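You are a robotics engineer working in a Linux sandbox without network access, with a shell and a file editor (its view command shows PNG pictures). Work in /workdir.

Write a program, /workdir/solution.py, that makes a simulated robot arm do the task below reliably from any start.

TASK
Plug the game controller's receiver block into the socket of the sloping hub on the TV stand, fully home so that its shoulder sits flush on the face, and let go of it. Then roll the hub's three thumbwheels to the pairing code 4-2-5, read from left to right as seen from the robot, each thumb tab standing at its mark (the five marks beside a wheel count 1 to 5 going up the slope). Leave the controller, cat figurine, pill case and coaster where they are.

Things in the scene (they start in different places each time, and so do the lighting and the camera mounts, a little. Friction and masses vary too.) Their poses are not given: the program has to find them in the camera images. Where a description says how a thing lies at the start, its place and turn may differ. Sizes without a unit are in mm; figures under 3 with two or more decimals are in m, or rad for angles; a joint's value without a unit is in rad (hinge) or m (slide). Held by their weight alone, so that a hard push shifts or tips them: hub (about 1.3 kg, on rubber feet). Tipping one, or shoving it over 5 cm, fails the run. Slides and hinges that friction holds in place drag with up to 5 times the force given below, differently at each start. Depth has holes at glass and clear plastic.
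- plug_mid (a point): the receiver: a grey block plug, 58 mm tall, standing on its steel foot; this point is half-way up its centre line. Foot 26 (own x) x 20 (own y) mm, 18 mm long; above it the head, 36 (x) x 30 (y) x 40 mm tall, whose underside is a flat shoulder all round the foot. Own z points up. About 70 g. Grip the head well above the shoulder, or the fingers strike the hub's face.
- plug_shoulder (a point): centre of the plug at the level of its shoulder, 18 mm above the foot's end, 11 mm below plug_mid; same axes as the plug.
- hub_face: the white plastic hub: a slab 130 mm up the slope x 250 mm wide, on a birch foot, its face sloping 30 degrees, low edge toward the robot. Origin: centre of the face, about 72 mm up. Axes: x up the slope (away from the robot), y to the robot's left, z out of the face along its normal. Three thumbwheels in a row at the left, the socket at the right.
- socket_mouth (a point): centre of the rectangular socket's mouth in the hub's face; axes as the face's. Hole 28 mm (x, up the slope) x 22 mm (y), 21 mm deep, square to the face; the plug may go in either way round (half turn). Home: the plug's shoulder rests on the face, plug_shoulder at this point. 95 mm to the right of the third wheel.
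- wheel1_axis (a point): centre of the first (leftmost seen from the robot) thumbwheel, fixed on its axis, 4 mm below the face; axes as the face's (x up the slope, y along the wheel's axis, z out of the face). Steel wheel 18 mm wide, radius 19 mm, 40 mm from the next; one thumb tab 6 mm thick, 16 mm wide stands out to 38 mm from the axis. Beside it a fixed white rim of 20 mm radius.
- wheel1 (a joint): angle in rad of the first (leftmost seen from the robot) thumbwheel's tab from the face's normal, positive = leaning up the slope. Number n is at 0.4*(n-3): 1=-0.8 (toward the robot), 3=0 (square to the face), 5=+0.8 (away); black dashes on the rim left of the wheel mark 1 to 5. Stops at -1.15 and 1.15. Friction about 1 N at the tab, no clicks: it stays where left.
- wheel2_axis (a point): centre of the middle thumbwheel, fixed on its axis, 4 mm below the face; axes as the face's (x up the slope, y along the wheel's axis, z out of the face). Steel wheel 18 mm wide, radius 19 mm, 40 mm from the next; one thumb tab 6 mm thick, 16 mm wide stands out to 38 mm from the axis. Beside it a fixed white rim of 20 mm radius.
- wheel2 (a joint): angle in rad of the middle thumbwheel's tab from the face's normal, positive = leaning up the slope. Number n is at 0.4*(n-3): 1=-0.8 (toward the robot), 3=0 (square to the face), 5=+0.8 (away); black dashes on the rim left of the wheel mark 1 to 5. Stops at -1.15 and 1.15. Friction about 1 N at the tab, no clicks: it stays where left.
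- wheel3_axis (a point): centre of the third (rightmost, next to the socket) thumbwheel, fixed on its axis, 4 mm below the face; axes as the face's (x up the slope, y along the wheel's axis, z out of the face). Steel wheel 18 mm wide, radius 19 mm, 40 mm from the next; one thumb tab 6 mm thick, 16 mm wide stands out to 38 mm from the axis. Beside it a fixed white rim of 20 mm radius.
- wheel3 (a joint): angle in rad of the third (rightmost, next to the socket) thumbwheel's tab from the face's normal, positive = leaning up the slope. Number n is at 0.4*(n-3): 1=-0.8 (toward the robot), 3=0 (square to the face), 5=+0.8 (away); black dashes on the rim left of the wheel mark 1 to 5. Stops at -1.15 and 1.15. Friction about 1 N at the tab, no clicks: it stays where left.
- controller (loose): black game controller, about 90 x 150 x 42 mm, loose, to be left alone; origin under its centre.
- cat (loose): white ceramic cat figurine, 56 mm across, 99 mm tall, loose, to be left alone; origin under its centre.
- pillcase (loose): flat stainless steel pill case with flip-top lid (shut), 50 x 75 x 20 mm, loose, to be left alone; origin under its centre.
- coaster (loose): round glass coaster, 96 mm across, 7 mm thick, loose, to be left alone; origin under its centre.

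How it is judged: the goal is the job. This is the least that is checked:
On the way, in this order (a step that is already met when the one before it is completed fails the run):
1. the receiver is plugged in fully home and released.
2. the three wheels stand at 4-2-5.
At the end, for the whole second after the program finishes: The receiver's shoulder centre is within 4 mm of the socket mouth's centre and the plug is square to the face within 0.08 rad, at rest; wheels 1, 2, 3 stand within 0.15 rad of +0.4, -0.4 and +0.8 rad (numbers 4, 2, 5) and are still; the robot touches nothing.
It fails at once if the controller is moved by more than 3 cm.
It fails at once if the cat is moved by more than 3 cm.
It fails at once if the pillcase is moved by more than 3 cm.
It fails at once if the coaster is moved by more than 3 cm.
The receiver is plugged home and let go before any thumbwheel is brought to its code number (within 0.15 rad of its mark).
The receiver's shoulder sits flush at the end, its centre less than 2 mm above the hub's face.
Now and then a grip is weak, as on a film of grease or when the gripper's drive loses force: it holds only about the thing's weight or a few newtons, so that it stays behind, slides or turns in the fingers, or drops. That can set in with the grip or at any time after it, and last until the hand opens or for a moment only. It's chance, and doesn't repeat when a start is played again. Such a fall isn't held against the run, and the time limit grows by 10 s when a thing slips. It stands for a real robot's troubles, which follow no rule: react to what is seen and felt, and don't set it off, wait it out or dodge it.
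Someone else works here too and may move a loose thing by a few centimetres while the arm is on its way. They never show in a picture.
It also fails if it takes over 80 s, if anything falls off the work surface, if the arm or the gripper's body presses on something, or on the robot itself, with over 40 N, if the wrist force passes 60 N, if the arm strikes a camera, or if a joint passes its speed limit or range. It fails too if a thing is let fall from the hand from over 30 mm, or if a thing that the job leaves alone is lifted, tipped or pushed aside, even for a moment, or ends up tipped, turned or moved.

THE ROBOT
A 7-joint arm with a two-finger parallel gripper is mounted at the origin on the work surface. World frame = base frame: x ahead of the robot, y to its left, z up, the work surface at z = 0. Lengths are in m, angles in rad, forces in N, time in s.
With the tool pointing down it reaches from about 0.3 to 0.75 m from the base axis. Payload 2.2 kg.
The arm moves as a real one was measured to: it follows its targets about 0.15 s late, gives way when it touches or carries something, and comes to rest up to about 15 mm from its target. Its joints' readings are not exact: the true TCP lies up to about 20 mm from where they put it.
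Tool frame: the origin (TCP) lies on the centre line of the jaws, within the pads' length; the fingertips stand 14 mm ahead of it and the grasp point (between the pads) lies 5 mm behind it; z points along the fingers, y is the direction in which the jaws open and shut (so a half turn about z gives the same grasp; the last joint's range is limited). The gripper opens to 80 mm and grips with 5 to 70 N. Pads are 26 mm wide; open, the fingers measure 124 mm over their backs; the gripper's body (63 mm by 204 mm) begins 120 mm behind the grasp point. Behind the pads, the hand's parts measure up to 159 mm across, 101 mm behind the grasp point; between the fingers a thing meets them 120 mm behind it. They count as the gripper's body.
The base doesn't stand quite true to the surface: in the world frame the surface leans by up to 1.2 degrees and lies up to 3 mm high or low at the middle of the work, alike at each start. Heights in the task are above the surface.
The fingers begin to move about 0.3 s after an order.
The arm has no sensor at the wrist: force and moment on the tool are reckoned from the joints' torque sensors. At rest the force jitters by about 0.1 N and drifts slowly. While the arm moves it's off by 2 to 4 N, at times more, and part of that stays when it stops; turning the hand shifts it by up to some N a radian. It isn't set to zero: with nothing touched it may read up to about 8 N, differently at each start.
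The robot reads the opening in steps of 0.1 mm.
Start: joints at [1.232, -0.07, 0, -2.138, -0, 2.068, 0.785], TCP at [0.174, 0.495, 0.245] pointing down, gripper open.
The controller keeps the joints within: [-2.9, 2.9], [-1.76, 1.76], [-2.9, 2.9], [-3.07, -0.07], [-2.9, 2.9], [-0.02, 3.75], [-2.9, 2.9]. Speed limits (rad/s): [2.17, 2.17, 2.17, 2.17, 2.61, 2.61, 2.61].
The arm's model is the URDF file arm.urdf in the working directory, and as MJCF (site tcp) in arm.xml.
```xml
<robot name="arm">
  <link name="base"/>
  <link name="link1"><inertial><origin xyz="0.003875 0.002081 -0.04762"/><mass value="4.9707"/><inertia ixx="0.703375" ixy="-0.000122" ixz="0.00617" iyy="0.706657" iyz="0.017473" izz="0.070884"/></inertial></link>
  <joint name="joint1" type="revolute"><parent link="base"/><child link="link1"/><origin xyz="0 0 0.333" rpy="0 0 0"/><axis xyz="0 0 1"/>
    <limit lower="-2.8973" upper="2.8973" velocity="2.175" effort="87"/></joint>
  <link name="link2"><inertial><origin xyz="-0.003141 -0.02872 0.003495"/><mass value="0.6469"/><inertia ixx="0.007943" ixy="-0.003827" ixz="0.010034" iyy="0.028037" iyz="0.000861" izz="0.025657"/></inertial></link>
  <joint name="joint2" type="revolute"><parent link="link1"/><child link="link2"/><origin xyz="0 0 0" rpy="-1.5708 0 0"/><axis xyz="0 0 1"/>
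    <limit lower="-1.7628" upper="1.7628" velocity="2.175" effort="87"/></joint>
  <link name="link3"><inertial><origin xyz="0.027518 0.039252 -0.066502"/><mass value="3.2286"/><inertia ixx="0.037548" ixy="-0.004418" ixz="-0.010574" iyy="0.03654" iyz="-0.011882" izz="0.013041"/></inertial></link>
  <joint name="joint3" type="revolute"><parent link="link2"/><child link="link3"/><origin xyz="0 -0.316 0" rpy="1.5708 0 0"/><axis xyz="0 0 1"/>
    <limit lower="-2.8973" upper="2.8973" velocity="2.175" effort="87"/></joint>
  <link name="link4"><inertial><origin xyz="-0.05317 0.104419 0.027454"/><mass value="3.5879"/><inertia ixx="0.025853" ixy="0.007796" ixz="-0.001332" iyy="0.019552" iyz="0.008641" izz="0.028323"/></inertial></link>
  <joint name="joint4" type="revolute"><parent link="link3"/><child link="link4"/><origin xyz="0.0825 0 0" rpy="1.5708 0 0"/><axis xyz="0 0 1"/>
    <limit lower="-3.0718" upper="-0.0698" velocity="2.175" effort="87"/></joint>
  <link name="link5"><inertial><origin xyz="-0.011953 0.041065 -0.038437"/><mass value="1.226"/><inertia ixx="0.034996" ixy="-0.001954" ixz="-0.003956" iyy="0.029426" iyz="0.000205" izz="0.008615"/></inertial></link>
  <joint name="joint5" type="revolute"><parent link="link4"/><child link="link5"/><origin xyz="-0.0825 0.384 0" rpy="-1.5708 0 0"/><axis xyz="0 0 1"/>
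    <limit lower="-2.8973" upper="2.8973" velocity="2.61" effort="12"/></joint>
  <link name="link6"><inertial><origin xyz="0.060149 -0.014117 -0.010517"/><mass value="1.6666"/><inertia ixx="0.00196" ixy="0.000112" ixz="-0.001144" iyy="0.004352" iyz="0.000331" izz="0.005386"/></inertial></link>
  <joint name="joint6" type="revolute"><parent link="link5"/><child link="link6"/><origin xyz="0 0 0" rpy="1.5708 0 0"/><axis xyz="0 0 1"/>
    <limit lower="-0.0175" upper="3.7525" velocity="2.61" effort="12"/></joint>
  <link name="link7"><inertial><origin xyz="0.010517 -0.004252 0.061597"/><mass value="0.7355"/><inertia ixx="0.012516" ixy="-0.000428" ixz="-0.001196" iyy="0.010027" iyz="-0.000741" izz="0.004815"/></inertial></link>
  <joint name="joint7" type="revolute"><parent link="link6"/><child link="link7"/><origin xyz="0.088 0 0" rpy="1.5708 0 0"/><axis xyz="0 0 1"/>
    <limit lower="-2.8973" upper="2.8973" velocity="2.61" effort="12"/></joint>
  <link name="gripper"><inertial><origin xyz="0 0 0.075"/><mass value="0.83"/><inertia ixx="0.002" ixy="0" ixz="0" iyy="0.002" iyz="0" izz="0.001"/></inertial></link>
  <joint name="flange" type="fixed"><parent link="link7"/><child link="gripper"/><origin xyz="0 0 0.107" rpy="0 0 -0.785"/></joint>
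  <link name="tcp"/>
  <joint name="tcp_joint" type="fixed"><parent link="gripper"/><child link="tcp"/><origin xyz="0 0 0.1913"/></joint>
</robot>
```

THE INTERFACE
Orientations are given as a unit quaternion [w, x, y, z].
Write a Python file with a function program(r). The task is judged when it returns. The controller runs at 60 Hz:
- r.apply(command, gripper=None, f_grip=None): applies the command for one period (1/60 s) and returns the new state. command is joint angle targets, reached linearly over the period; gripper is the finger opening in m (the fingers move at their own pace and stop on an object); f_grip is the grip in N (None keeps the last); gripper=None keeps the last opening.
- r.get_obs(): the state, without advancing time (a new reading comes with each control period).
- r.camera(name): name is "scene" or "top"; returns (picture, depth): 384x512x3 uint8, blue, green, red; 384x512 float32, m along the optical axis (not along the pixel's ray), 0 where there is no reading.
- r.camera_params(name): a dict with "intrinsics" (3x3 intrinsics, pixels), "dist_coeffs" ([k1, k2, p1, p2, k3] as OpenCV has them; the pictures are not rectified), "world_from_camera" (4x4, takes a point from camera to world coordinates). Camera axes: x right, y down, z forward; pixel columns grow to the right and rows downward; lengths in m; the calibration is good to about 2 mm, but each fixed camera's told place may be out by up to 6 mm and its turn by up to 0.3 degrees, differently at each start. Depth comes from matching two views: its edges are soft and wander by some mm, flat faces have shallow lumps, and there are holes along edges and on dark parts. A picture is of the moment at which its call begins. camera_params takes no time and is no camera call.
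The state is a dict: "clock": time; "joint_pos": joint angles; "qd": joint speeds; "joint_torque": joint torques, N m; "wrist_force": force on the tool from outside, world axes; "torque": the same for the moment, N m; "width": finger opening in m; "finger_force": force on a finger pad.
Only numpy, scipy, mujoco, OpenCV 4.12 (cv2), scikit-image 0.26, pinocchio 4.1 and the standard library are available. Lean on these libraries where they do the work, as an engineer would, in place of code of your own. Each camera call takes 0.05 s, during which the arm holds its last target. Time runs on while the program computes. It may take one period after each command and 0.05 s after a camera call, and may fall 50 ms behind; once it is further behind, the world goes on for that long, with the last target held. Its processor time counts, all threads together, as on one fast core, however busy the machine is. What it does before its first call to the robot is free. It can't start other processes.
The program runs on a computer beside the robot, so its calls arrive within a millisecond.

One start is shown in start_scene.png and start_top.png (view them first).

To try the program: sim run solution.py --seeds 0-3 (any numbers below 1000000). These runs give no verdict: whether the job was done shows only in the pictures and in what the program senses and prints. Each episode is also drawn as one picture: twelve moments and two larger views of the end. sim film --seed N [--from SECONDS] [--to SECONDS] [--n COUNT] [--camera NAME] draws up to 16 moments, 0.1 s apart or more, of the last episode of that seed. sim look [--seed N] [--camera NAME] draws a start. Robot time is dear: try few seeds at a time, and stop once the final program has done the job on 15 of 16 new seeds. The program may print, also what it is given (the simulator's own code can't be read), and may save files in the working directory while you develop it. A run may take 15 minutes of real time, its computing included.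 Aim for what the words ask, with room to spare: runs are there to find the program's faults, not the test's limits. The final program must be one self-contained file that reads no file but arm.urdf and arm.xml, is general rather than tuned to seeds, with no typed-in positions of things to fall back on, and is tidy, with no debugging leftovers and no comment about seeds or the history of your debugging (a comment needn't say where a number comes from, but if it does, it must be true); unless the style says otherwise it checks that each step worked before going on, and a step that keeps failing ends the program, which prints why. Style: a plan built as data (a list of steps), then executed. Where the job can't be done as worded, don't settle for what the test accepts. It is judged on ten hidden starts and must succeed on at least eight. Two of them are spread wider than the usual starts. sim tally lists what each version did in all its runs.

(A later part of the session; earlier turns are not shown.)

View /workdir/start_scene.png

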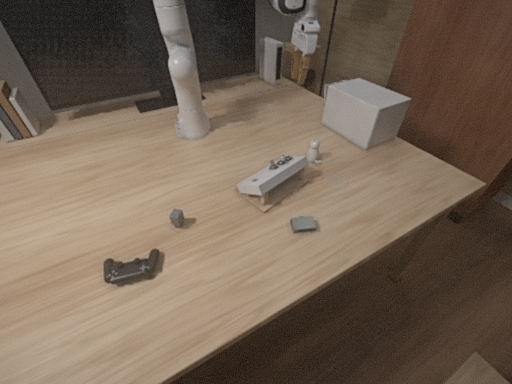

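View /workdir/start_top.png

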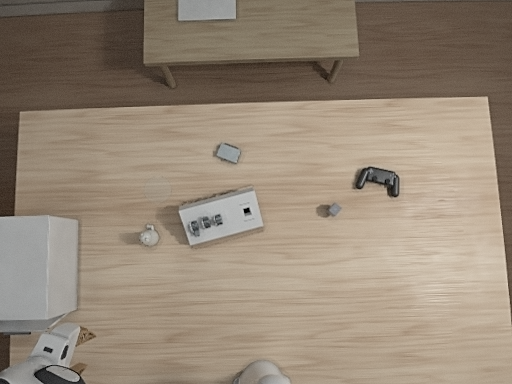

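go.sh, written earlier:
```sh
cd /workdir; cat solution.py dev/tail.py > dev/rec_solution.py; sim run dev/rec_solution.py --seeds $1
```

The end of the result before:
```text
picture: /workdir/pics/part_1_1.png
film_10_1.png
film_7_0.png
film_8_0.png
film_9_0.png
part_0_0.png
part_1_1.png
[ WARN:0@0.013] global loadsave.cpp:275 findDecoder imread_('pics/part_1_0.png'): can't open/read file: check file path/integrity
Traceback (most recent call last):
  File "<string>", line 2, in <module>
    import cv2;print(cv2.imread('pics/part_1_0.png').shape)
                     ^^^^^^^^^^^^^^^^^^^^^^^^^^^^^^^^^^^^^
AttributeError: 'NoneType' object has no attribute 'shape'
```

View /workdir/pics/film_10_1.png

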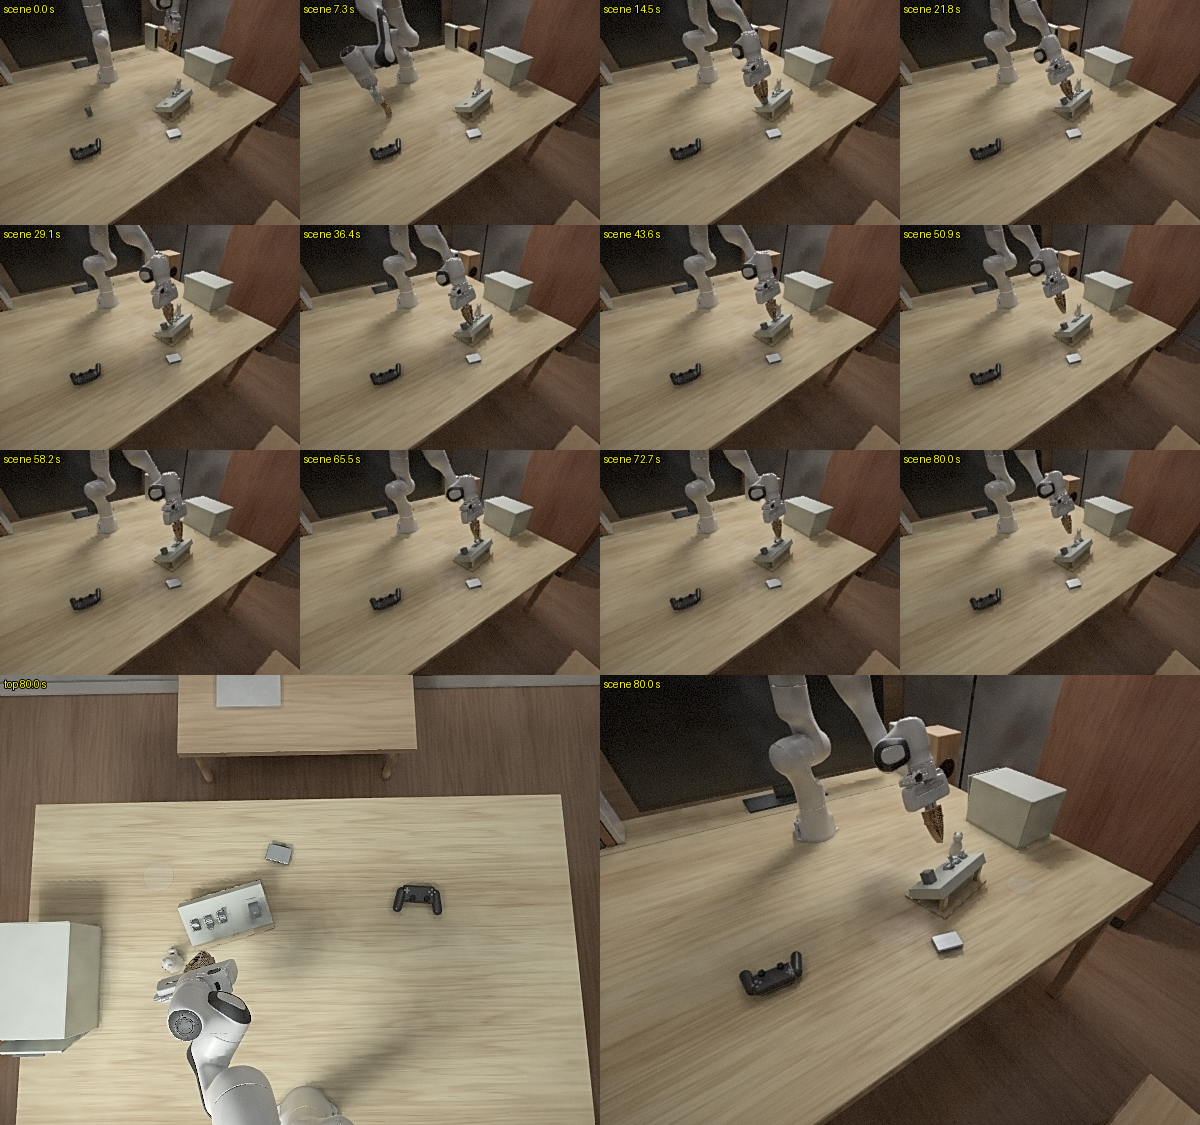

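```bash
cd /workdir; python - <<'E'
import sys;sys.path.insert(0,'dev');from ed import *
rep("FINGER = [(0, 16), (1, 16), (20, -20), (32, -53), (37.7, -83), (38.7, -106), (0, -106)]","FINGER = [(0, 14.5), (1, 14.5), (20, -21.5), (32, -54.5), (37.7, -84.5), (38.7, -107.5), (0, -107.5)]")
rep("for rise in np.arange(0, 0.2, 0.025):","for rise in np.arange(0.03, 0.2, 0.025):")
rep('''tabs."""
        for rise''','''tabs, above all things."""
        for rise''')
rep('''            arm.move(touching(goal), speed=0.01, force_limit=20.0)
            if arm.settle(0.6 * MM, 1.5) < 2 * MM:
                self.pushed[wheel].add(way)
''','''            give = min(self.PAD_GIVE * np.linalg.norm(arm.force - unloaded), 1.2 * MM)
            arm.move(touching(goal, -give), speed=0.01, force_limit=20.0)
            touched = arm.obs["finger_force"] > 0.1 or np.linalg.norm(arm.force - unloaded) > 3.0
            self.felt[wheel] = arm.settle(0.7 * MM, 1.0) < 1.5 * MM and touched
''')
rep('''            arm.settle(1.5 * MM, 0.6)
''','''            arm.settle(1.5 * MM, 0.6)
            unloaded = arm.force.copy()
''')
rep('''        arm.move(above(behind))
''','''        self.felt[wheel] = False
        arm.move(above(behind))
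''')
rep("self.pushed = [set() for _ in self.tabs]","self.felt = [False] * 3     # the fingers bore on the tab at its mark")
rep('''        """A tab pushed to its mark from both sides is there more surely than the cameras can tell."""
        return abs(self.tabs[wheel] - MARKS[wheel]) < (0.25 if len(self.pushed[wheel]) == 2 else 0.1)''','''        """Touch places a tab more finely than the cameras do, so a felt tab need only look about right."""
        return abs(self.tabs[wheel] - MARKS[wheel]) < (0.4 if self.felt[wheel] else 0.1)''')
rep('''    TRAVEL_HEIGHT = 0.18''','''    PAD_GIVE = 0.15 * MM        # of a fingertip per newton
    TRAVEL_HEIGHT = 0.18''')
rep('''return f"tab reads {self.tabs[wheel]:+.2f} rad"''','''return f"tab {'felt at its mark, ' * bool(self.felt[wheel])}reads {self.tabs[wheel]:+.2f} rad"''')
done()
t=open('dev/tail.py').read().replace("    try:_prog(r)","    P={n:r.camera_params(n) for n in CAMERAS}\n    try:_prog(r)").replace("P={n:r.camera_params(n) for n in CAMERAS}),","P=P),").replace("k=len(_os.listdir('/workdir/dev/rec'));print('rec',k)","k='%d'%(abs(P['top']['world_from_camera'][0,3]*1e6)%1e4);print('rec',k)")
open('dev/tail.py','w').write(t)
E
bash dev/go.sh 1-3
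```

```text
seed 1: stopped at 38.31 s: the program stopped with an error, or used up its computing time (38.31 s, 0.97 s of it while the program computed)
  peaks (forces smoothed over 0.04 s; joint_speed as a share of its limit): {'wrist_N': 13.28, 'joint_speed': 0.51}
  printed:
    Traceback (most recent call last):
      File "/workdir/dev/rec_solution.py", line 1362, in program
        _pk.dump(dict(_L,P=P),open('/workdir/dev/rec/%d.pkl'%k,'wb'))
                                   ~~~~~~~~~~~~~~~~~~~~~~~~~^~
    TypeError: %d format: a real number is required, not str
      0.5 s  survey: hub at [0.573 0.227 0.268], tabs at -0.47, +0.08, -0.00
      2.9 s  locate plug: on the table at [ 0.364 -0.268  0.017]
      8.0 s  take plug: fingers at 27.9 mm
     11.3 s  present plug: it sits 0.3 mm and 0.01 rad from the planned grip
     15.8 s  insert plug: 16.7 mm deep, 0.6 mm from where it was aimed
     17.4 s  release plug: done
     18.9 s  seat plug: shoulder +1.0 mm off the face, tilt 0.008 rad
     25.3 s  roll wheel 3: tab felt at its mark, reads +0.42 rad
     31.7 s  roll wheel 2: tab felt at its mark, reads -0.45 rad
     38.0 s  roll wheel 1: tab felt at its mark, reads +0.12 rad
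     38.3 s  inspect: tabs at +0.35, -0.47, +0.86
    The plug is home and the code is set.
    rec 2902
seed 2: stopped at 45.98 s: the program stopped with an error, or used up its computing time (45.98 s, 0.97 s of it while the program computed)
  peaks (forces smoothed over 0.04 s; joint_speed as a share of its limit): {'wrist_N': 14.97, 'joint_speed': 0.59}; upsets: ['plug was moved 19 mm at 3.6 s']
  printed:
    Traceback (most recent call last):
      File "/workdir/dev/rec_solution.py", line 1362, in program
        _pk.dump(dict(_L,P=P),open('/workdir/dev/rec/%d.pkl'%k,'wb'))
                                   ~~~~~~~~~~~~~~~~~~~~~~~~~^~
    TypeError: %d format: a real number is required, not str
      0.5 s  survey: hub at [ 0.503  0.026 -0.246], tabs at -0.71, +0.57, -0.29
      2.6 s  locate plug: on the table at [ 0.532 -0.187  0.018]
      4.8 s  take plug: failed: the plug has been moved
      6.7 s  locate plug: on the table at [ 0.548 -0.196  0.017]
     11.6 s  take plug: fingers at 27.9 mm
     14.1 s  present plug: it sits 1.9 mm and 0.01 rad from the planned grip
     18.2 s  insert plug: 16.8 mm deep, 0.6 mm from where it was aimed
     19.8 s  release plug: done
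     23.5 s  seat plug: pressed; shoulder -0.8 mm off the face
     30.9 s  roll wheel 3: tab felt at its mark, reads +0.86 rad
     38.0 s  roll wheel 2: tab felt at its mark, reads -0.39 rad
     45.7 s  roll wheel 1: tab felt at its mark, reads +0.43 rad
     46.0 s  inspect: tabs at +0.44, -0.38, +0.86
    The plug is home and the code is set.
    rec 4374
seed 3: stopped at 45.36 s: the program stopped with an error, or used up its computing time (45.36 s, 0.97 s of it while the program computed)
  peaks (forces smoothed over 0.04 s; joint_speed as a share of its limit): {'wrist_N': 15.3, 'joint_speed': 0.6}; upsets: ['plug was moved 25 mm at 3.8 s']
  printed:
    Traceback (most recent call last):
      File "/workdir/dev/rec_solution.py", line 1362, in program
        _pk.dump(dict(_L,P=P),open('/workdir/dev/rec/%d.pkl'%k,'wb'))
                                   ~~~~~~~~~~~~~~~~~~~~~~~~~^~
    TypeError: %d format: a real number is required, not str
      0.5 s  survey: hub at [0.462 0.064 0.051], tabs at -0.37, +0.16, -0.44
      2.9 s  locate plug: on the table at [ 0.538 -0.37   0.02 ]
      5.1 s  take plug: failed: the plug has been moved
      7.6 s  locate plug: on the table at [ 0.524 -0.349  0.02 ]
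     12.7 s  take plug: fingers at 27.9 mm
     15.6 s  present plug: it sits 1.2 mm and 0.03 rad from the planned grip
     19.9 s  insert plug: 18.8 mm deep, 1.3 mm from where it was aimed
     21.4 s  release plug: done
     22.7 s  seat plug: shoulder -0.2 mm off the face, tilt 0.016 rad
     30.6 s  roll wheel 3: tab felt at its mark, reads +0.81 rad
     37.6 s  roll wheel 2: tab felt at its mark, reads -0.35 rad
     45.0 s  roll wheel 1: tab felt at its mark, reads +0.42 rad
     45.4 s  inspect: tabs at +0.44, -0.34, +0.84
    The plug is home and the code is set.
    rec 7410
seed 1 drawn, picture: /workdir/pics/film_13_1.png
seed 2 drawn, picture: /workdir/pics/film_13_2.png
seed 3 drawn, picture: /workdir/pics/film_13_3.png
3 run
```

```bash
cd /workdir; sed -i "s#rec/%d.pkl#rec/%s.pkl#" dev/tail.py; bash dev/go.sh 1; bash dev/go.sh 4-6; ls dev/rec
```

```text
seed 1: ran (39.98 s, 1.25 s of it while the program computed)
  peaks (forces smoothed over 0.04 s; joint_speed as a share of its limit): {'wrist_N': 12.97, 'joint_speed': 0.51}
  printed:
      0.7 s  survey: hub at [0.573 0.227 0.268], tabs at -0.47, +0.08, -0.00
      3.0 s  locate plug: on the table at [ 0.364 -0.268  0.017]
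      8.2 s  take plug: fingers at 27.9 mm
     11.5 s  present plug: it sits 2.0 mm and 0.01 rad from the planned grip
     16.3 s  insert plug: 16.2 mm deep, 1.2 mm from where it was aimed
     17.9 s  release plug: done
     19.3 s  seat plug: shoulder +1.1 mm off the face, tilt 0.010 rad
     25.7 s  roll wheel 3: tab felt at its mark, reads +0.72 rad
     32.1 s  roll wheel 2: tab felt at its mark, reads -0.41 rad
     38.3 s  roll wheel 1: tab felt at its mark, reads +0.35 rad
     38.6 s  inspect: tabs at +0.36, -0.46, +0.84
    The plug is home and the code is set.
    rec 2902
seed 1 drawn, picture: /workdir/pics/film_14_1.png
1 run
seed 4: ran (40.23 s, 0.98 s of it while the program computed)
  peaks (forces smoothed over 0.04 s; joint_speed as a share of its limit): {'wrist_N': 13.76, 'joint_speed': 0.51}
  printed:
      0.7 s  survey: hub at [ 0.582  0.094 -0.256], tabs at -0.28, +0.52, +0.15
      3.0 s  locate plug: on the table at [ 0.505 -0.36   0.017]
      7.9 s  take plug: fingers at 26.7 mm
     10.8 s  present plug: it sits 7.9 mm and 0.01 rad from the planned grip
     16.2 s  insert plug: 16.6 mm deep, 1.8 mm from where it was aimed
     17.8 s  release plug: done
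     19.1 s  seat plug: shoulder -0.1 mm off the face, tilt 0.027 rad
     25.7 s  roll wheel 3: tab felt at its mark, reads +0.70 rad
     32.8 s  roll wheel 2: tab felt at its mark, reads -0.29 rad
     38.5 s  roll wheel 1: tab felt at its mark, reads +0.36 rad
     38.9 s  inspect: tabs at +0.37, -0.26, +0.71
    The plug is home and the code is set.
    rec 3985
seed 5: ran (46.84 s, 1.12 s of it while the program computed)
  peaks (forces smoothed over 0.04 s; joint_speed as a share of its limit): {'wrist_N': 27.6, 'joint_speed': 0.51}
  printed:
      0.7 s  survey: hub at [ 0.502  0.057 -0.132], tabs at -0.85, +0.88, -0.11
      3.2 s  locate plug: on the table at [ 0.307 -0.303  0.018]
      8.1 s  take plug: fingers at 28.8 mm
     10.9 s  present plug: it sits 0.6 mm and 0.02 rad from the planned grip
     19.5 s  insert plug: 17.1 mm deep, 0.9 mm from where it was aimed
     21.1 s  release plug: done
     22.5 s  seat plug: shoulder +1.0 mm off the face, tilt 0.016 rad
     29.7 s  roll wheel 3: tab felt at its mark, reads +0.82 rad
     37.9 s  roll wheel 2: tab felt at its mark, reads -0.36 rad
     45.2 s  roll wheel 1: tab felt at its mark, reads +0.40 rad
     45.5 s  inspect: tabs at +0.44, -0.38, +0.83
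    The plug is home and the code is set.
    rec 2783
seed 6: ran (40.83 s, 1.05 s of it while the program computed)
  peaks (forces smoothed over 0.04 s; joint_speed as a share of its limit): {'wrist_N': 13.97, 'joint_speed': 0.51}
  printed:
      0.6 s  survey: hub at [ 0.54   0.033 -0.072], tabs at -0.44, +0.16, -0.85
      2.9 s  locate plug: on the table at [ 0.488 -0.3    0.019]
      7.8 s  take plug: fingers at 28.2 mm
     10.4 s  present plug: it sits 1.6 mm and 0.02 rad from the planned grip
     13.2 s  insert plug: 18.3 mm deep, 0.7 mm from where it was aimed
     14.8 s  release plug: done
     16.2 s  seat plug: shoulder +0.9 mm off the face, tilt 0.006 rad
     24.5 s  roll wheel 3: tab felt at its mark, reads +0.83 rad
     31.8 s  roll wheel 2: tab felt at its mark, reads -0.39 rad
     39.2 s  roll wheel 1: tab felt at its mark, reads +0.42 rad
     39.5 s  inspect: tabs at +0.41, -0.35, +0.82
    The plug is home and the code is set.
    rec 9968
seed 4 drawn, picture: /workdir/pics/film_17_4.png
seed 5 drawn, picture: /workdir/pics/film_17_5.png
seed 6 drawn, picture: /workdir/pics/film_17_6.png
3 run
0.pkl
1.pkl
2783.pkl
2902.pkl
3985.pkl
9968.pkl
```

```bash
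cd /workdir; echo seed5; python dev/s3.py 2783 10.9 19.6 7; echo seed4; python dev/s3.py 3985 6 16.3 9;  python dev/s1.py 3985 2 3 4 5 6 7 8
```

View /workdir/dev/a.png

```text
seed5
11.07   [  0.8 -85.6  75.8] err [ 0.4 -0.1 -0.1  0.8 -0.7  0.5] F [ 2.  -1.8 -0.4] w 28.8 43.2
11.18   [  0.8 -85.6  75.8] err [ 0.4 -0.1  0.   0.8 -0.7  0.4] F [ 2.2 -2.  -0.6] w 28.8 43.2
11.30   [  0.4 -85.6  74.5] err [-0.  -0.1  0.4  0.6  0.1  0.9] F [ 2.  -2.  -0.9] w 28.8 43.2
11.42   [ -0.  -85.9  70.5] err [-0.4 -0.6  0.8  0.2  0.8  1. ] F [ 1.4 -1.8  0.4] w 28.8 43.2
11.53   [  0.1 -86.   64.1] err [-0.2 -0.9  0.8  0.2 -0.   1.1] F [ 1.5 -2.4 -0.2] w 28.8 43.2
11.65   [  0.  -86.1  57. ] err [-0.1 -1.   0.3  0.  -0.5  1. ] F [ 1.8 -2.7  0.4] w 28.8 43.2
11.77   [ -0.  -85.6  51.7] err [-0.1 -0.5 -0.4  0.1 -0.4  1.1] F [-0.9 -3.8  0.2] w 28.8 43.2
11.88   [  0.2 -85.2  49.6] err [ 0.2 -0.2 -0.8  0.2 -0.3  1.1] F [ 0.2 -3.1 -0.4] w 28.8 43.2
12.00   [  0.8 -85.2  49.9] err [ 0.8 -0.2 -0.4  0.3 -1.4  1. ] F [ 1.3 -2.5  0.1] w 28.8 43.2
12.12   [  1.8 -85.2  50.6] err [ 1.8 -0.1  0.3  0.4 -3.8  1. ] F [ 1.2 -3.1 -2.1] w 28.8 43.2
12.23   [  1.9 -85.2  50.7] err [ 1.9 -0.1  0.4  0.4 -4.   1. ] F [ 1.3 -2.8 -2.1] w 28.8 43.2
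12.35   [  1.8 -85.2  50.6] err [ 1.8 -0.1  0.3  0.4 -3.9  0.9] F [ 0.1 -3.2 -1.9] w 28.8 43.2
12.47   [  1.8 -85.2  50.6] err [ 1.8 -0.1  0.3  0.4 -3.9  1.1] F [ 0.4 -3.  -2.6] w 28.8 43.2
12.58   [  1.9 -85.2  50.7] err [ 1.9 -0.1  0.4  0.4 -4.   1.1] F [ 0.3 -3.2 -2. ] w 28.8 43.2
12.70   [  1.9 -85.2  50.7] err [ 1.8 -0.1  0.4  0.4 -4.   1. ] F [ 0.3 -3.5 -1.7] w 28.8 43.2
12.82   [  1.9 -85.2  50.7] err [ 1.9 -0.1  0.4  0.4 -4.   0.9] F [ 0.3 -3.2 -1.3] w 28.8 43.2
12.93   [  1.5 -85.2  50.6] err [ 1.5 -0.1  0.3  0.4 -3.4  1. ] F [ 1.  -2.8 -1.8] w 28.8 43.2
13.05   [  1.1 -85.2  50.5] err [ 1.1 -0.2  0.2  0.3 -2.9  1. ] F [ 1.1 -3.  -2. ] w 28.8 43.2
13.17 S [  1.1 -85.2  50.5] err [ 1.1 -0.2  0.2  0.3 -2.8  1.1] F [ 0.8 -3.2 -1.8] w 28.8 43.2
13.28 S [ -1.5 -85.3  48.6] err [-1.5 -0.3 -0.4 -0.5  3.5 -1.3] F [ 2.7 -3.1 -1.8] w 28.8 43.2
13.40 S [ -4.3 -85.3  45.9] err [-4.3 -0.2 -0.8 -1.3  9.6 -2.7] F [ 0.3 -3.8  8. ] w 28.8 43.3
13.52 S [ -3.5 -85.4  46.3] err [-3.5 -0.3  1.4 -1.7  8.  -2.3] F [-0.9 -2.5  0.2] w 28.8 43.3
13.63 S [ -1.9 -85.3  46.9] err [-1.9 -0.2  1.1 -1.3  4.3 -2.3] F [ 1.7 -2.8 -0.6] w 28.8 43.3
13.75 S [ -0.9 -85.2  45.4] err [-0.9 -0.1  1.6 -0.9  2.8 -0.9] F [-0.6 -2.2  7.1] w 28.6 43.3
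13.87 S [ -0.2 -85.   45.8] err [-0.2  0.1  2.2 -0.6  1.  -0.3] F [ 1.3 -1.6 -1.9] w 28.6 43.3
13.98 S [ -0.7 -84.6  43.9] err [-0.7  0.5  0.7  0.2  1.1  0. ] F [ 2.4 -2.3  1. ] w 28.6 43.3
14.10 S [ -0.6 -84.4  40.3] err [-0.6  0.6 -0.6  1.1  0.  -0.3] F [ 1.2 -2.  -0.2] w 28.6 43.3
14.22 S [ -0.8 -83.9  37.4] err [-0.2  0.6 -1.2  1.2  0.2  0.3] F [ 2.6 -2.3 -0.1] w 28.6 43.3
14.33 S [ -0.6 -84.2  34.6] err [ 0.   0.2 -0.5  0.4  0.1 -1. ] F [ 0.8 -2.3 -1.1] w 28.6 43.3
14.45 S [ -0.7 -84.1  31.5] err [-0.1  0.3 -0.1  0.4  0.3 -0.7] F [ 1.3 -2.6 -0.2] w 28.6 43.3
14.57 S [ -1.1 -84.   28.4] err [-0.5  0.5  0.3  0.4  1.   0.1] F [-2.5 -1.6 17. ] w 28.6 43.7
14.68 S [ -0.3 -84.   28.9] err [ 0.3  0.5  3.6 -0.3 -0.9  1.2] F [-1.3 -2.8  3.5] w 28.6 43.4
14.80 S [ -0.6 -84.2  28.4] err [ 0.   0.2  2.5 -0.4 -0.4  0.6] F [-0.9 -1.8 18.8] w 28.6 43.5
14.92 S [ -0.  -84.1  28.8] err [ 0.6  0.4  5.3 -0.7 -2.2  0.6] F [-1.9 -2.6  8. ] w 28.6 43.4
15.03 S [ -0.6 -84.2  28.7] err [-0.   0.2  2.6 -0.9 -1.3  0.5] F [-0.3 -2.  12.3] w 28.6 43.5
15.15 S [ -0.3 -84.1  28.5] err [ 0.3  0.3  4.2 -0.8 -1.7  0.5] F [-3.6 -1.8 12.3] w 28.6 43.5
15.27 S [ -0.3 -84.2  29. ] err [ 0.3  0.2  2.6 -0.8 -2.4  0.4] F [-1.2 -1.1  4. ] w 28.6 43.5
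15.38 S [ -0.5 -84.1  28.4] err [ 0.1  0.4  3.4 -0.7 -1.6  0.4] F [-3.5 -1.7 15.8] w 28.6 43.6
15.50 S [ -0.1 -84.2  29. ] err [ 0.5  0.2  3.7 -0.8 -3.   0.3] F [-0.  -1.   0.6] w 28.6 43.5
15.62 S [ -0.3 -84.1  28.3] err [ 0.3  0.3  4.  -0.7 -1.9  0.4] F [-3.7 -1.8 20.7] w 28.6 43.6
15.73 S [ -0.1 -84.2  29.1] err [ 0.5  0.2  4.5 -0.8 -3.4  0.2] F [-0.1 -2.5 -0.7] w 28.6 43.5
15.85 S [ -0.4 -84.1  28.3] err [ 0.1  0.4  3.6 -0.7 -2.   0.4] F [-4.2 -1.  25. ] w 28.6 43.6
15.97 S [ -0.2 -84.2  29.3] err [ 0.4  0.2  4.9 -0.8 -3.9  0.3] F [-1.  -1.6 -1. ] w 28.6 43.5
16.08 S [ -0.6 -84.1  28.2] err [-0.   0.4  3.  -0.6 -2.2  0.6] F [-4.1 -2.6 28.3] w 28.6 43.7
16.20 S [ -0.  -84.2  29.4] err [ 0.6  0.2  5.3 -0.7 -4.4  0.5] F [ 0.  -1.7 -3.1] w 28.6 43.6
16.32 S [ -0.8 -84.1  28. ] err [-0.2  0.3  2.5 -0.7 -1.8  0.7] F [-2.4 -2.2 26.4] w 28.6 43.8
16.43 S [  0.1 -84.1  29.3] err [ 0.6  0.3  5.8 -0.6 -4.6  0.8] F [ 0.5 -2.5 -0.8] w 28.5 43.6
16.55 S [ -0.9 -84.1  28. ] err [-0.3  0.3  2.4 -0.7 -1.4  0.8] F [-0.6 -1.9 23.3] w 28.6 43.8
16.67 S [ -0.  -84.1  28.9] err [ 0.6  0.4  5.9 -0.6 -4.   0.8] F [-1.2 -0.4  3.4] w 28.5 43.6
16.78 S [ -0.9 -84.2  28.4] err [-0.3  0.3  2.6 -0.9 -1.7  0.8] F [-0.7 -3.6 18.9] w 28.5 43.7
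16.90 S [ -0.3 -84.1  28.6] err [ 0.2  0.4  5.5 -0.7 -3.1  0.8] F [-2.1 -2.2  9.3] w 28.5 43.6
17.02 S [ -0.6 -84.2  29. ] err [-0.   0.3  2.8 -0.9 -2.8  0.7] F [-0.  -2.5  6.3] w 28.5 43.6
17.13 S [ -0.7 -84.1  28.2] err [-0.1  0.3  4.1 -0.8 -2.2  0.6] F [-3.6 -2.5 14.9] w 28.5 43.7
17.25 S [ -0.3 -84.2  29.3] err [ 0.3  0.2  3.6 -1.  -3.5  0.5] F [ 0.3  0.2 -1.6] w 28.5 43.6
17.37 S [ -0.7 -84.1  28.2] err [-0.2  0.3  3.7 -0.8 -2.1  0.6] F [-4.6 -0.6 20.4] w 28.5 43.7
17.48 S [ -0.2 -84.2  29.3] err [ 0.4  0.2  4.2 -1.  -3.5  0.5] F [-0.7 -2.  -2.1] w 28.5 43.6
17.60 S [ -0.6 -84.2  28.2] err [-0.   0.3  3.3 -0.9 -2.   0.4] F [-4.8 -2.5 25. ] w 28.5 43.7
17.72 S [ -0.1 -84.2  29.4] err [ 0.5  0.2  4.8 -1.  -3.9  0.4] F [-0.8 -2.  -1.8] w 28.5 43.6
17.83 S [ -0.6 -84.2  28.1] err [-0.   0.3  3.1 -0.9 -2.   0.4] F [-4.9 -2.5 28.3] w 28.5 43.7
17.95 S [ -0.  -84.2  29.4] err [ 0.6  0.2  5.5 -0.9 -4.1  0.4] F [-0.5 -0.6 -2. ] w 28.5 43.6
18.07 S [ -0.6 -84.1  28. ] err [ 0.   0.4  2.9 -0.9 -1.6  0.6] F [-3.8 -3.9 28.7] w 28.5 43.8
18.18 S [ -0.  -84.1  29.1] err [ 0.6  0.4  5.6 -0.8 -3.9  0.6] F [-1.9 -3.6  0.3] w 28.5 43.6
18.30 S [ -0.8 -84.1  28. ] err [-0.2  0.4  2.4 -0.9 -1.4  0.6] F [-2.4 -1.9 23.4] w 28.5 43.8
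18.42 S [  0.  -84.1  28.9] err [ 0.6  0.3  5.3 -0.9 -3.9  0.3] F [-1.1 -1.5  2.3] w 28.5 43.6
18.53 S [ -0.8 -84.2  28.3] err [-0.2  0.2  2.  -1.  -1.8  0.3] F [-0.2 -2.  16.7] w 28.5 43.7
18.65 S [ -0.3 -84.1  28.5] err [ 0.3  0.4  5.  -0.8 -3.   0.5] F [-2.6 -1.9  8.8] w 28.5 43.7
18.77 S [ -0.7 -84.2  28.9] err [-0.1  0.2  2.7 -1.  -2.6  0.3] F [ 0.9 -2.7  7.3] w 28.5 43.7
18.88 S [ -0.6 -84.1  28.3] err [-0.   0.3  4.2 -0.9 -2.4  0.2] F [-2.2 -2.5 14.1] w 28.5 43.7
19.00 S [ -0.4 -84.2  29.3] err [ 0.2  0.2  3.5 -1.  -3.5  0.3] F [ 0.6 -1.8  0.6] w 28.5 43.6
19.12 S [ -0.9 -84.1  28.2] err [-0.3  0.3  3.5 -0.9 -1.9  0.2] F [-4.5 -2.3 20.9] w 28.5 43.7
19.23 S [ -0.4 -84.1  29.2] err [ 0.2  0.3  4.5 -0.8 -3.1  0.4] F [ 0.1 -1.1 -0.2] w 28.5 43.6
19.55 S [ -0.9 -83.8  28.6] err [ 0.3  0.8  2.1  0.2 -2.   0.7] F [ 3.2 -3.5 -1.5] w 28.9 19.6
seed4
6.06   [  20.5 -461.4  -42.8] err [ 0.  -0.6  0.1 -0.9 -0.6 -3. ] F [-0.1  6.  -1.5] w 70.0 0.0
6.21   [  20.9 -460.3  -43. ] err [ 0.4  0.5 -0.   0.1 -0.5 -1.3] F [ 0.7  4.8 -0.3] w 70.0 0.0
6.36   [  21.  -460.   -43.1] err [ 0.5  0.7 -0.1  0.3 -0.5 -0.8] F [1.2 2.7 1.7] w 70.0 0.0
6.51   [  21.  -460.   -43.1] err [ 0.6  0.7 -0.   0.2 -0.6 -0.9] F [1.1 3.1 1.6] w 70.0 0.0
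6.66   [  20.9 -460.   -43.1] err [ 0.5  0.7 -0.1  0.2 -0.5 -0.9] F [1.3 2.8 1.6] w 66.6 0.0
6.81   [  20.9 -460.2  -43.1] err [ 0.5  0.6 -0.   0.1 -0.5 -1. ] F [2.  3.4 1.2] w 52.6 0.0
6.96   [  20.8 -460.3  -43. ] err [ 0.4  0.4 -0.  -0.2 -0.4 -1.2] F [2.2 3.1 0.4] w 37.6 0.0
7.11   [  20.8 -460.4  -43. ] err [ 0.4  0.3  0.  -0.3 -0.4 -1.3] F [1.8 3.2 0.9] w 27.9 45.0
7.26   [  20.8 -460.4  -43. ] err [ 0.3  0.3 -0.  -0.2 -0.4 -1.2] F [2.1 3.5 0.5] w 28.8 18.7
7.41   [  23.5 -461.1  -41.7] err [ 2.1 -0.3 -0.2 -1.8 -4.8 -0.4] F [-2.2  4.7 -1.3] w 29.8 3.3
7.56   [  32.5 -462.2  -31.7] err [  4.6  -1.4  -1.6  -4.4 -13.3   1.8] F [-1.6  4.6 -2.2] w 26.7 45.0
7.71   [  34.3 -460.6  -21.6] err [-0.   0.1 -3.1 -0.4 -4.   0.5] F [-0.9  4.8 -2.4] w 26.7 45.0
7.86   [  35.6 -460.7  -18.7] err [ 0.4 -0.1 -1.8 -0.6 -4.   0.3] F [-0.3  5.9 -3.6] w 26.7 45.0
8.01   [  36.7 -461.   -16.5] err [ 1.5 -0.3  0.4 -1.  -4.3  0.2] F [-1.3  6.5 -2.2] w 26.7 45.0
8.16   [  37.4 -460.8  -14.9] err [ 1.  -0.   0.3 -0.3 -3.   0.1] F [-1.8  5.9 -3.7] w 26.7 45.0
8.31   [  44.7 -461.4   -4.3] err [ 1.1 -0.3  0.2 -0.2 -2.8  1.7] F [-2.4  4.6 -2.5] w 26.7 45.0
8.46   [  58.  -460.9   17.5] err [ 0.9  0.   0.5 -0.2 -0.9  5. ] F [-2.9  3.9 -2.1] w 26.7 45.0
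8.61   [  74.5 -450.2   42.8] err [1.  2.6 0.  0.5 1.7 6.5] F [-1.2  2.5 -1.5] w 26.7 45.0
8.76   [  86.7 -428.5   61.5] err [-0.8  3.6 -0.4  3.7  9.2  3.4] F [-1.4  2.4 -1.2] w 26.7 45.0
8.91   [  92.5 -396.6   69. ] err [-3.6  2.4 -0.2  4.8 16.4 -0.3] F [-1.1  2.1 -0. ] w 26.7 45.0
9.06   [  96.7 -354.9   69.9] err [-2.   1.2  0.4  2.1 11.1 -1.7] F [-0.8  3.1 -1. ] w 26.7 45.0
9.21   [  93.9 -311.5   71.5] err [-3.4  0.7  0.5  0.2  9.5 -1.8] F [-1.4  3.7 -0.7] w 26.7 45.0
9.36   [  88.2 -268.8   74.2] err [-4.  -0.4 -0.2 -0.5  6.5 -1. ] F [-1.7  3.1 -1. ] w 26.7 45.0
9.51   [  80.7 -226.7   79.4] err [-2.6 -1.2 -0.2 -0.6  3.  -0.6] F [-2.4  2.9 -0.9] w 26.7 45.0
9.66   [  68.7 -184.9   86.5] err [-1.8 -1.1 -0.2 -0.5  1.9 -0.3] F [-1.6  3.5 -1.3] w 26.7 45.0
9.81   [  52.  -145.9   93.9] err [-2.  -1.5 -0.8 -0.7  2.4 -0.9] F [-2.1  3.7  0.2] w 26.7 45.0
9.96   [  33.2 -116.9   94.4] err [-2.  -2.3 -0.9 -0.8  3.2 -2.3] F [-2.4  3.6 -1.2] w 26.7 45.0
10.11   [ 17.1 -97.6  90. ] err [-1.  -2.1 -0.3 -1.7  2.2 -2.4] F [-2.8  3.   0.2] w 26.7 45.0
10.26   [  5.9 -89.5  82.8] err [-0.1 -3.1  0.1 -3.   1.4 -2.7] F [-3.5  2.7  0.5] w 26.7 45.0
10.41   [  0.5 -86.4  76.5] err [ 0.1 -1.3  0.5 -0.9 -0.4 -1.1] F [-3.9  1.8  0.4] w 26.7 45.0
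10.86   [  1.5 -86.2  73.4] err [ 2.7 -0.1  0.8  0.8 -4.6 -0.5] F [-4.7  3.3 -0. ] w 26.7 45.0
11.01   [  1.4 -86.2  73.4] err [ 2.7 -0.   0.8  0.9 -4.5 -0.4] F [-5.6  3.9 -0.8] w 26.7 45.0
11.16   [  0.9 -86.8  71.5] err [ 1.6 -0.9  0.1 -1.3 -3.3 -1.7] F [-4.   4.4  1. ] w 26.7 45.0
11.31   [ -0.3 -89.7  64.2] err [-1.1 -4.6 -1.  -6.   1.9 -3.7] F [-3.3  3.3  0.5] w 26.7 45.0
11.46   [ -0.4 -84.6  59.1] err [-1.7  0.3  0.   0.8  1.9  1. ] F [-3.4  3.  -0.2] w 26.7 45.0
11.61   [  0.6 -81.7  58.5] err [-0.7  3.2  0.6  3.5  0.9  3.5] F [-3.9  3.4 -1.6] w 26.7 45.0
11.76   [  1.4 -84.   58.2] err [0.2 0.9 0.3 1.3 0.3 1.2] F [-2.8  4.4 -1.3] w 26.7 45.0
11.91   [  1.6 -84.6  58.1] err [0.3 0.3 0.2 0.6 0.  1.6] F [-2.8  4.5 -0.9] w 26.7 45.0
12.06   [  1.6 -84.6  58.1] err [0.3 0.3 0.2 0.6 0.1 1.7] F [-3.   4.7 -1.2] w 26.7 45.0
12.21   [  1.6 -84.6  58.1] err [0.3 0.3 0.2 0.5 0.1 1.3] F [-3.1  5.5 -1.6] w 26.7 45.0
12.36   [  1.6 -84.7  58.1] err [ 0.3  0.3  0.2  0.5 -0.   1.1] F [-2.6  5.6 -1.2] w 26.7 45.0
12.51   [  1.5 -84.7  58.1] err [0.3 0.3 0.2 0.4 0.  1.1] F [-2.6  5.7 -1.3] w 26.7 45.0
12.66   [  1.5 -84.6  58.1] err [0.3 0.3 0.2 0.4 0.  0.9] F [-2.7  5.9 -0.9] w 26.7 45.0
12.81 S [  1.5 -84.7  58.1] err [0.3 0.3 0.2 0.3 0.  0.9] F [-2.6  5.6 -0.6] w 26.7 45.0
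12.96 S [  0.1 -86.6  55.3] err [-1.2 -1.7 -0.6 -2.7  2.1 -1.2] F [-3.3  3.7  1.1] w 26.7 45.0
13.11 S [  0.2 -86.3  54.1] err [-1.1 -1.4  1.2 -1.9 -0.5 -2.4] F [-5.   3.7  5.1] w 26.7 45.0
13.26 S [  2.  -84.3  54.5] err [ 0.7  0.6  1.4  0.1 -3.4 -0.3] F [-3.4  4.1  3.7] w 26.7 45.0
13.41 S [  2.3 -84.2  54.2] err [ 1.   0.7  3.   0.3 -3.5 -0.4] F [-4.8  4.2  4.4] w 26.7 45.0
13.56 S [  2.6 -84.3  54.4] err [ 1.3  0.7  1.2  0.4 -3.9 -1.1] F [-4.4  4.   6.7] w 26.7 45.0
13.71 S [  3.  -83.9  54.8] err [ 1.7  1.1  3.6  1.4 -5.4 -1. ] F [-3.6  4.2  0.6] w 26.7 45.0
13.86 S [  2.2 -84.4  53.9] err [ 0.9  0.5  1.   1.  -2.7 -2.4] F [-5.   4.  10.6] w 26.7 45.0
14.01 S [  3.3 -83.8  55.2] err [ 2.   1.2  3.7  2.3 -5.6 -1.4] F [-2.3  3.5  0.2] w 26.7 45.0
14.16 S [  1.7 -84.7  53.6] err [ 0.4  0.3  1.1  1.2 -1.2 -1.6] F [-4.8  3.9 13.1] w 26.7 45.0
14.31 S [  3.1 -84.1  55.2] err [ 1.8  0.9  2.8  2.4 -4.3 -0.7] F [-4.1  3.8 -0.8] w 26.7 45.0
14.46 S [  1.1 -84.7  53.5] err [-0.2  0.3  1.2  0.9  0.8 -0.2] F [-3.2  4.2 11.9] w 26.7 45.0
14.61 S [  2.7 -84.4  55.2] err [ 1.4  0.6  2.5  1.6 -2.7 -0. ] F [-2.6  3.3  0.4] w 26.7 45.0
14.76 S [  0.4 -85.2  53.2] err [-0.9 -0.2  1.5 -0.2  2.5 -0. ] F [-2.6  3.6  1.9] w 26.7 45.0
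14.91 S [ -1.  -85.5  51.7] err [-2.3 -0.6  0.6 -0.8  5.6 -0. ] F [-1.4  4.   0.3] w 26.7 45.0
15.06 S [ -0.5 -85.5  48. ] err [-1.8 -0.5 -0.1  0.7  5.   1.9] F [-2.3  2.8  0.5] w 26.7 45.0
15.21 S [ -1.  -85.6  44.6] err [-0.5 -0.1 -0.2  1.1  3.   1.3] F [-2.5  5.5  1. ] w 26.7 45.0
15.36 S [ -0.9 -85.6  40.5] err [-0.5 -0.1  0.2  1.3  1.7  0.6] F [-2.4  5.1  2.7] w 26.7 45.0
15.51 S [ -1.  -85.5  36.3] err [-0.5  0.   0.5  1.1  1.9  1. ] F [-4.3  3.7  9.8] w 26.7 45.0
15.66 S [ -1.1 -85.3  36.3] err [-0.7  0.2  4.2 -0.8  0.2  1.2] F [-4.4  3.1 10.5] w 26.7 45.0
15.81 S [ -1.2 -85.4  36.2] err [-0.7  0.1  4.3 -0.8  0.2  1.3] F [-4.4  3.8 12.1] w 26.7 45.0
15.96 S [ -0.5 -85.   37. ] err [ 0.1  0.5  4.1  0.1 -1.5  1.3] F [-3.9  4.1 -0.2] w 26.7 45.0
0 0.3 hand innov [0. 0. 0. 0. 0. 0.] hub [ 581.96   94.47 -255.73] [('plug', [31.0, 55.0]), ('plug', [39.0, 59.0]), ('plug', [39.0, 58.0]), ('plug', [39.0, 59.0]), ('plug', [17.0, 53.0]), ('plug', [19.0, 54.0])]
1 2.8 hand innov [ -8.41   1.09 -11.49   2.92  24.16  -0.65] hub [ 2.33  0.74 -0.41] [('plug', [30.0, 55.0]), ('plug', [40.0, 59.0]), ('plug', [37.0, 59.0]), ('plug', [40.0, 60.0]), ('plug', [17.0, 57.0]), ('plug', [17.0, 55.0])]
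     plug table [ 505.18 -360.16   17.96] [   0.69   -2.43   -0.04   -0.29   -0.18 -271.8 ]
2 5.0 hand innov [-0.    2.57  1.36  2.06  1.78 15.85] hub [-0.86  0.86 -0.13] [('hand', [42.0, 49.0]), ('hand', [43.0, 50.0]), ('plug', [22.0, 34.0])]
     plug table [ 504.61 -359.57   17.96] [   0.11   -1.83   -0.04   -0.48   -0.35 -297.15]
3 10.8 hand innov [-0.19 -1.64 -2.42 -3.25  5.26 -1.16] hub [-0.4  -0.3   1.03] [('hub', [163.0, 219.0]), ('hand', [70.0, 90.0]), ('hand', [70.0, 90.0]), ('plug', [21.0, 40.0]), ('plug', [24.0, 43.0])]
     plug hand [ 2.77  0.05 34.73] [-0.04  0.05  7.68  0.26 14.97  0.38]
4 16.2 hand innov [ 0.03 -0.64  0.46 -0.78  1.   -0.74] hub [ 0.07 -0.12  1.85] [('hub', [137.0, 193.0]), ('hand', [65.0, 92.0]), ('hand', [66.0, 92.0]), ('plug', [23.0, 33.0]), ('plug', [23.0, 34.0])]
     plug hand [ 3.22  0.08 37.35] [ 0.42  0.03  2.66  0.01 17.08  0.16]
5 19.1 hand innov [ 0.11  0.26 -0.04 -0.73  0.62  0.74] hub [-0.27 -0.06 -0.92] [('hand', [53.0, 85.0]), ('hand', [54.0, 85.0]), ('plug', [37.0, 49.0]), ('plug', [29.0, 40.0]), ('plug', [35.0, 48.0]), ('plug', [28.0, 40.0])]
     plug hub [ -0.98 -85.58  -0.12] [ -0.98  -0.58  -0.12   5.29 -26.75 -21.36]
6 25.6 hand innov [ 0.53  0.07  0.16  0.44 -0.22 -0.31] hub [ 0.08 -0.4  -1.49] [('hub', [187.0, 229.0]), ('hand', [61.0, 87.0]), ('hand', [62.0, 87.0])]
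     plug hub [ -0.96 -85.58  -0.15] [ -0.96  -0.58  -0.15   5.39 -26.73 -21.31]
7 32.7 hand innov [ 0.22 -0.16  0.08  0.08 -0.33  0.04] hub [ 0.02 -0.28  0.59] [('hub', [189.0, 229.0]), ('hand', [62.0, 87.0]), ('hand', [62.0, 87.0])]
     plug hub [ -0.95 -85.58  -0.13] [ -0.95  -0.58  -0.13   5.51 -26.72 -21.27]
8 38.5 hand innov [0. 0. 0. 0. 0. 0.] hub [0. 0. 0.] [('hub', [191.0, 229.0]), ('hand', [60.0, 87.0]), ('hand', [61.0, 87.0])]
     plug hub [ -0.95 -85.58  -0.13] [ -0.95  -0.58  -0.13   5.51 -26.72 -21.27]
9 38.8 hand innov [0. 0. 0. 0. 0. 0.] hub [0. 0. 0.] []
     plug hub [ -0.95 -85.58  -0.13] [ -0.95  -0.58  -0.13   5.55 -26.78 -21.29]
```

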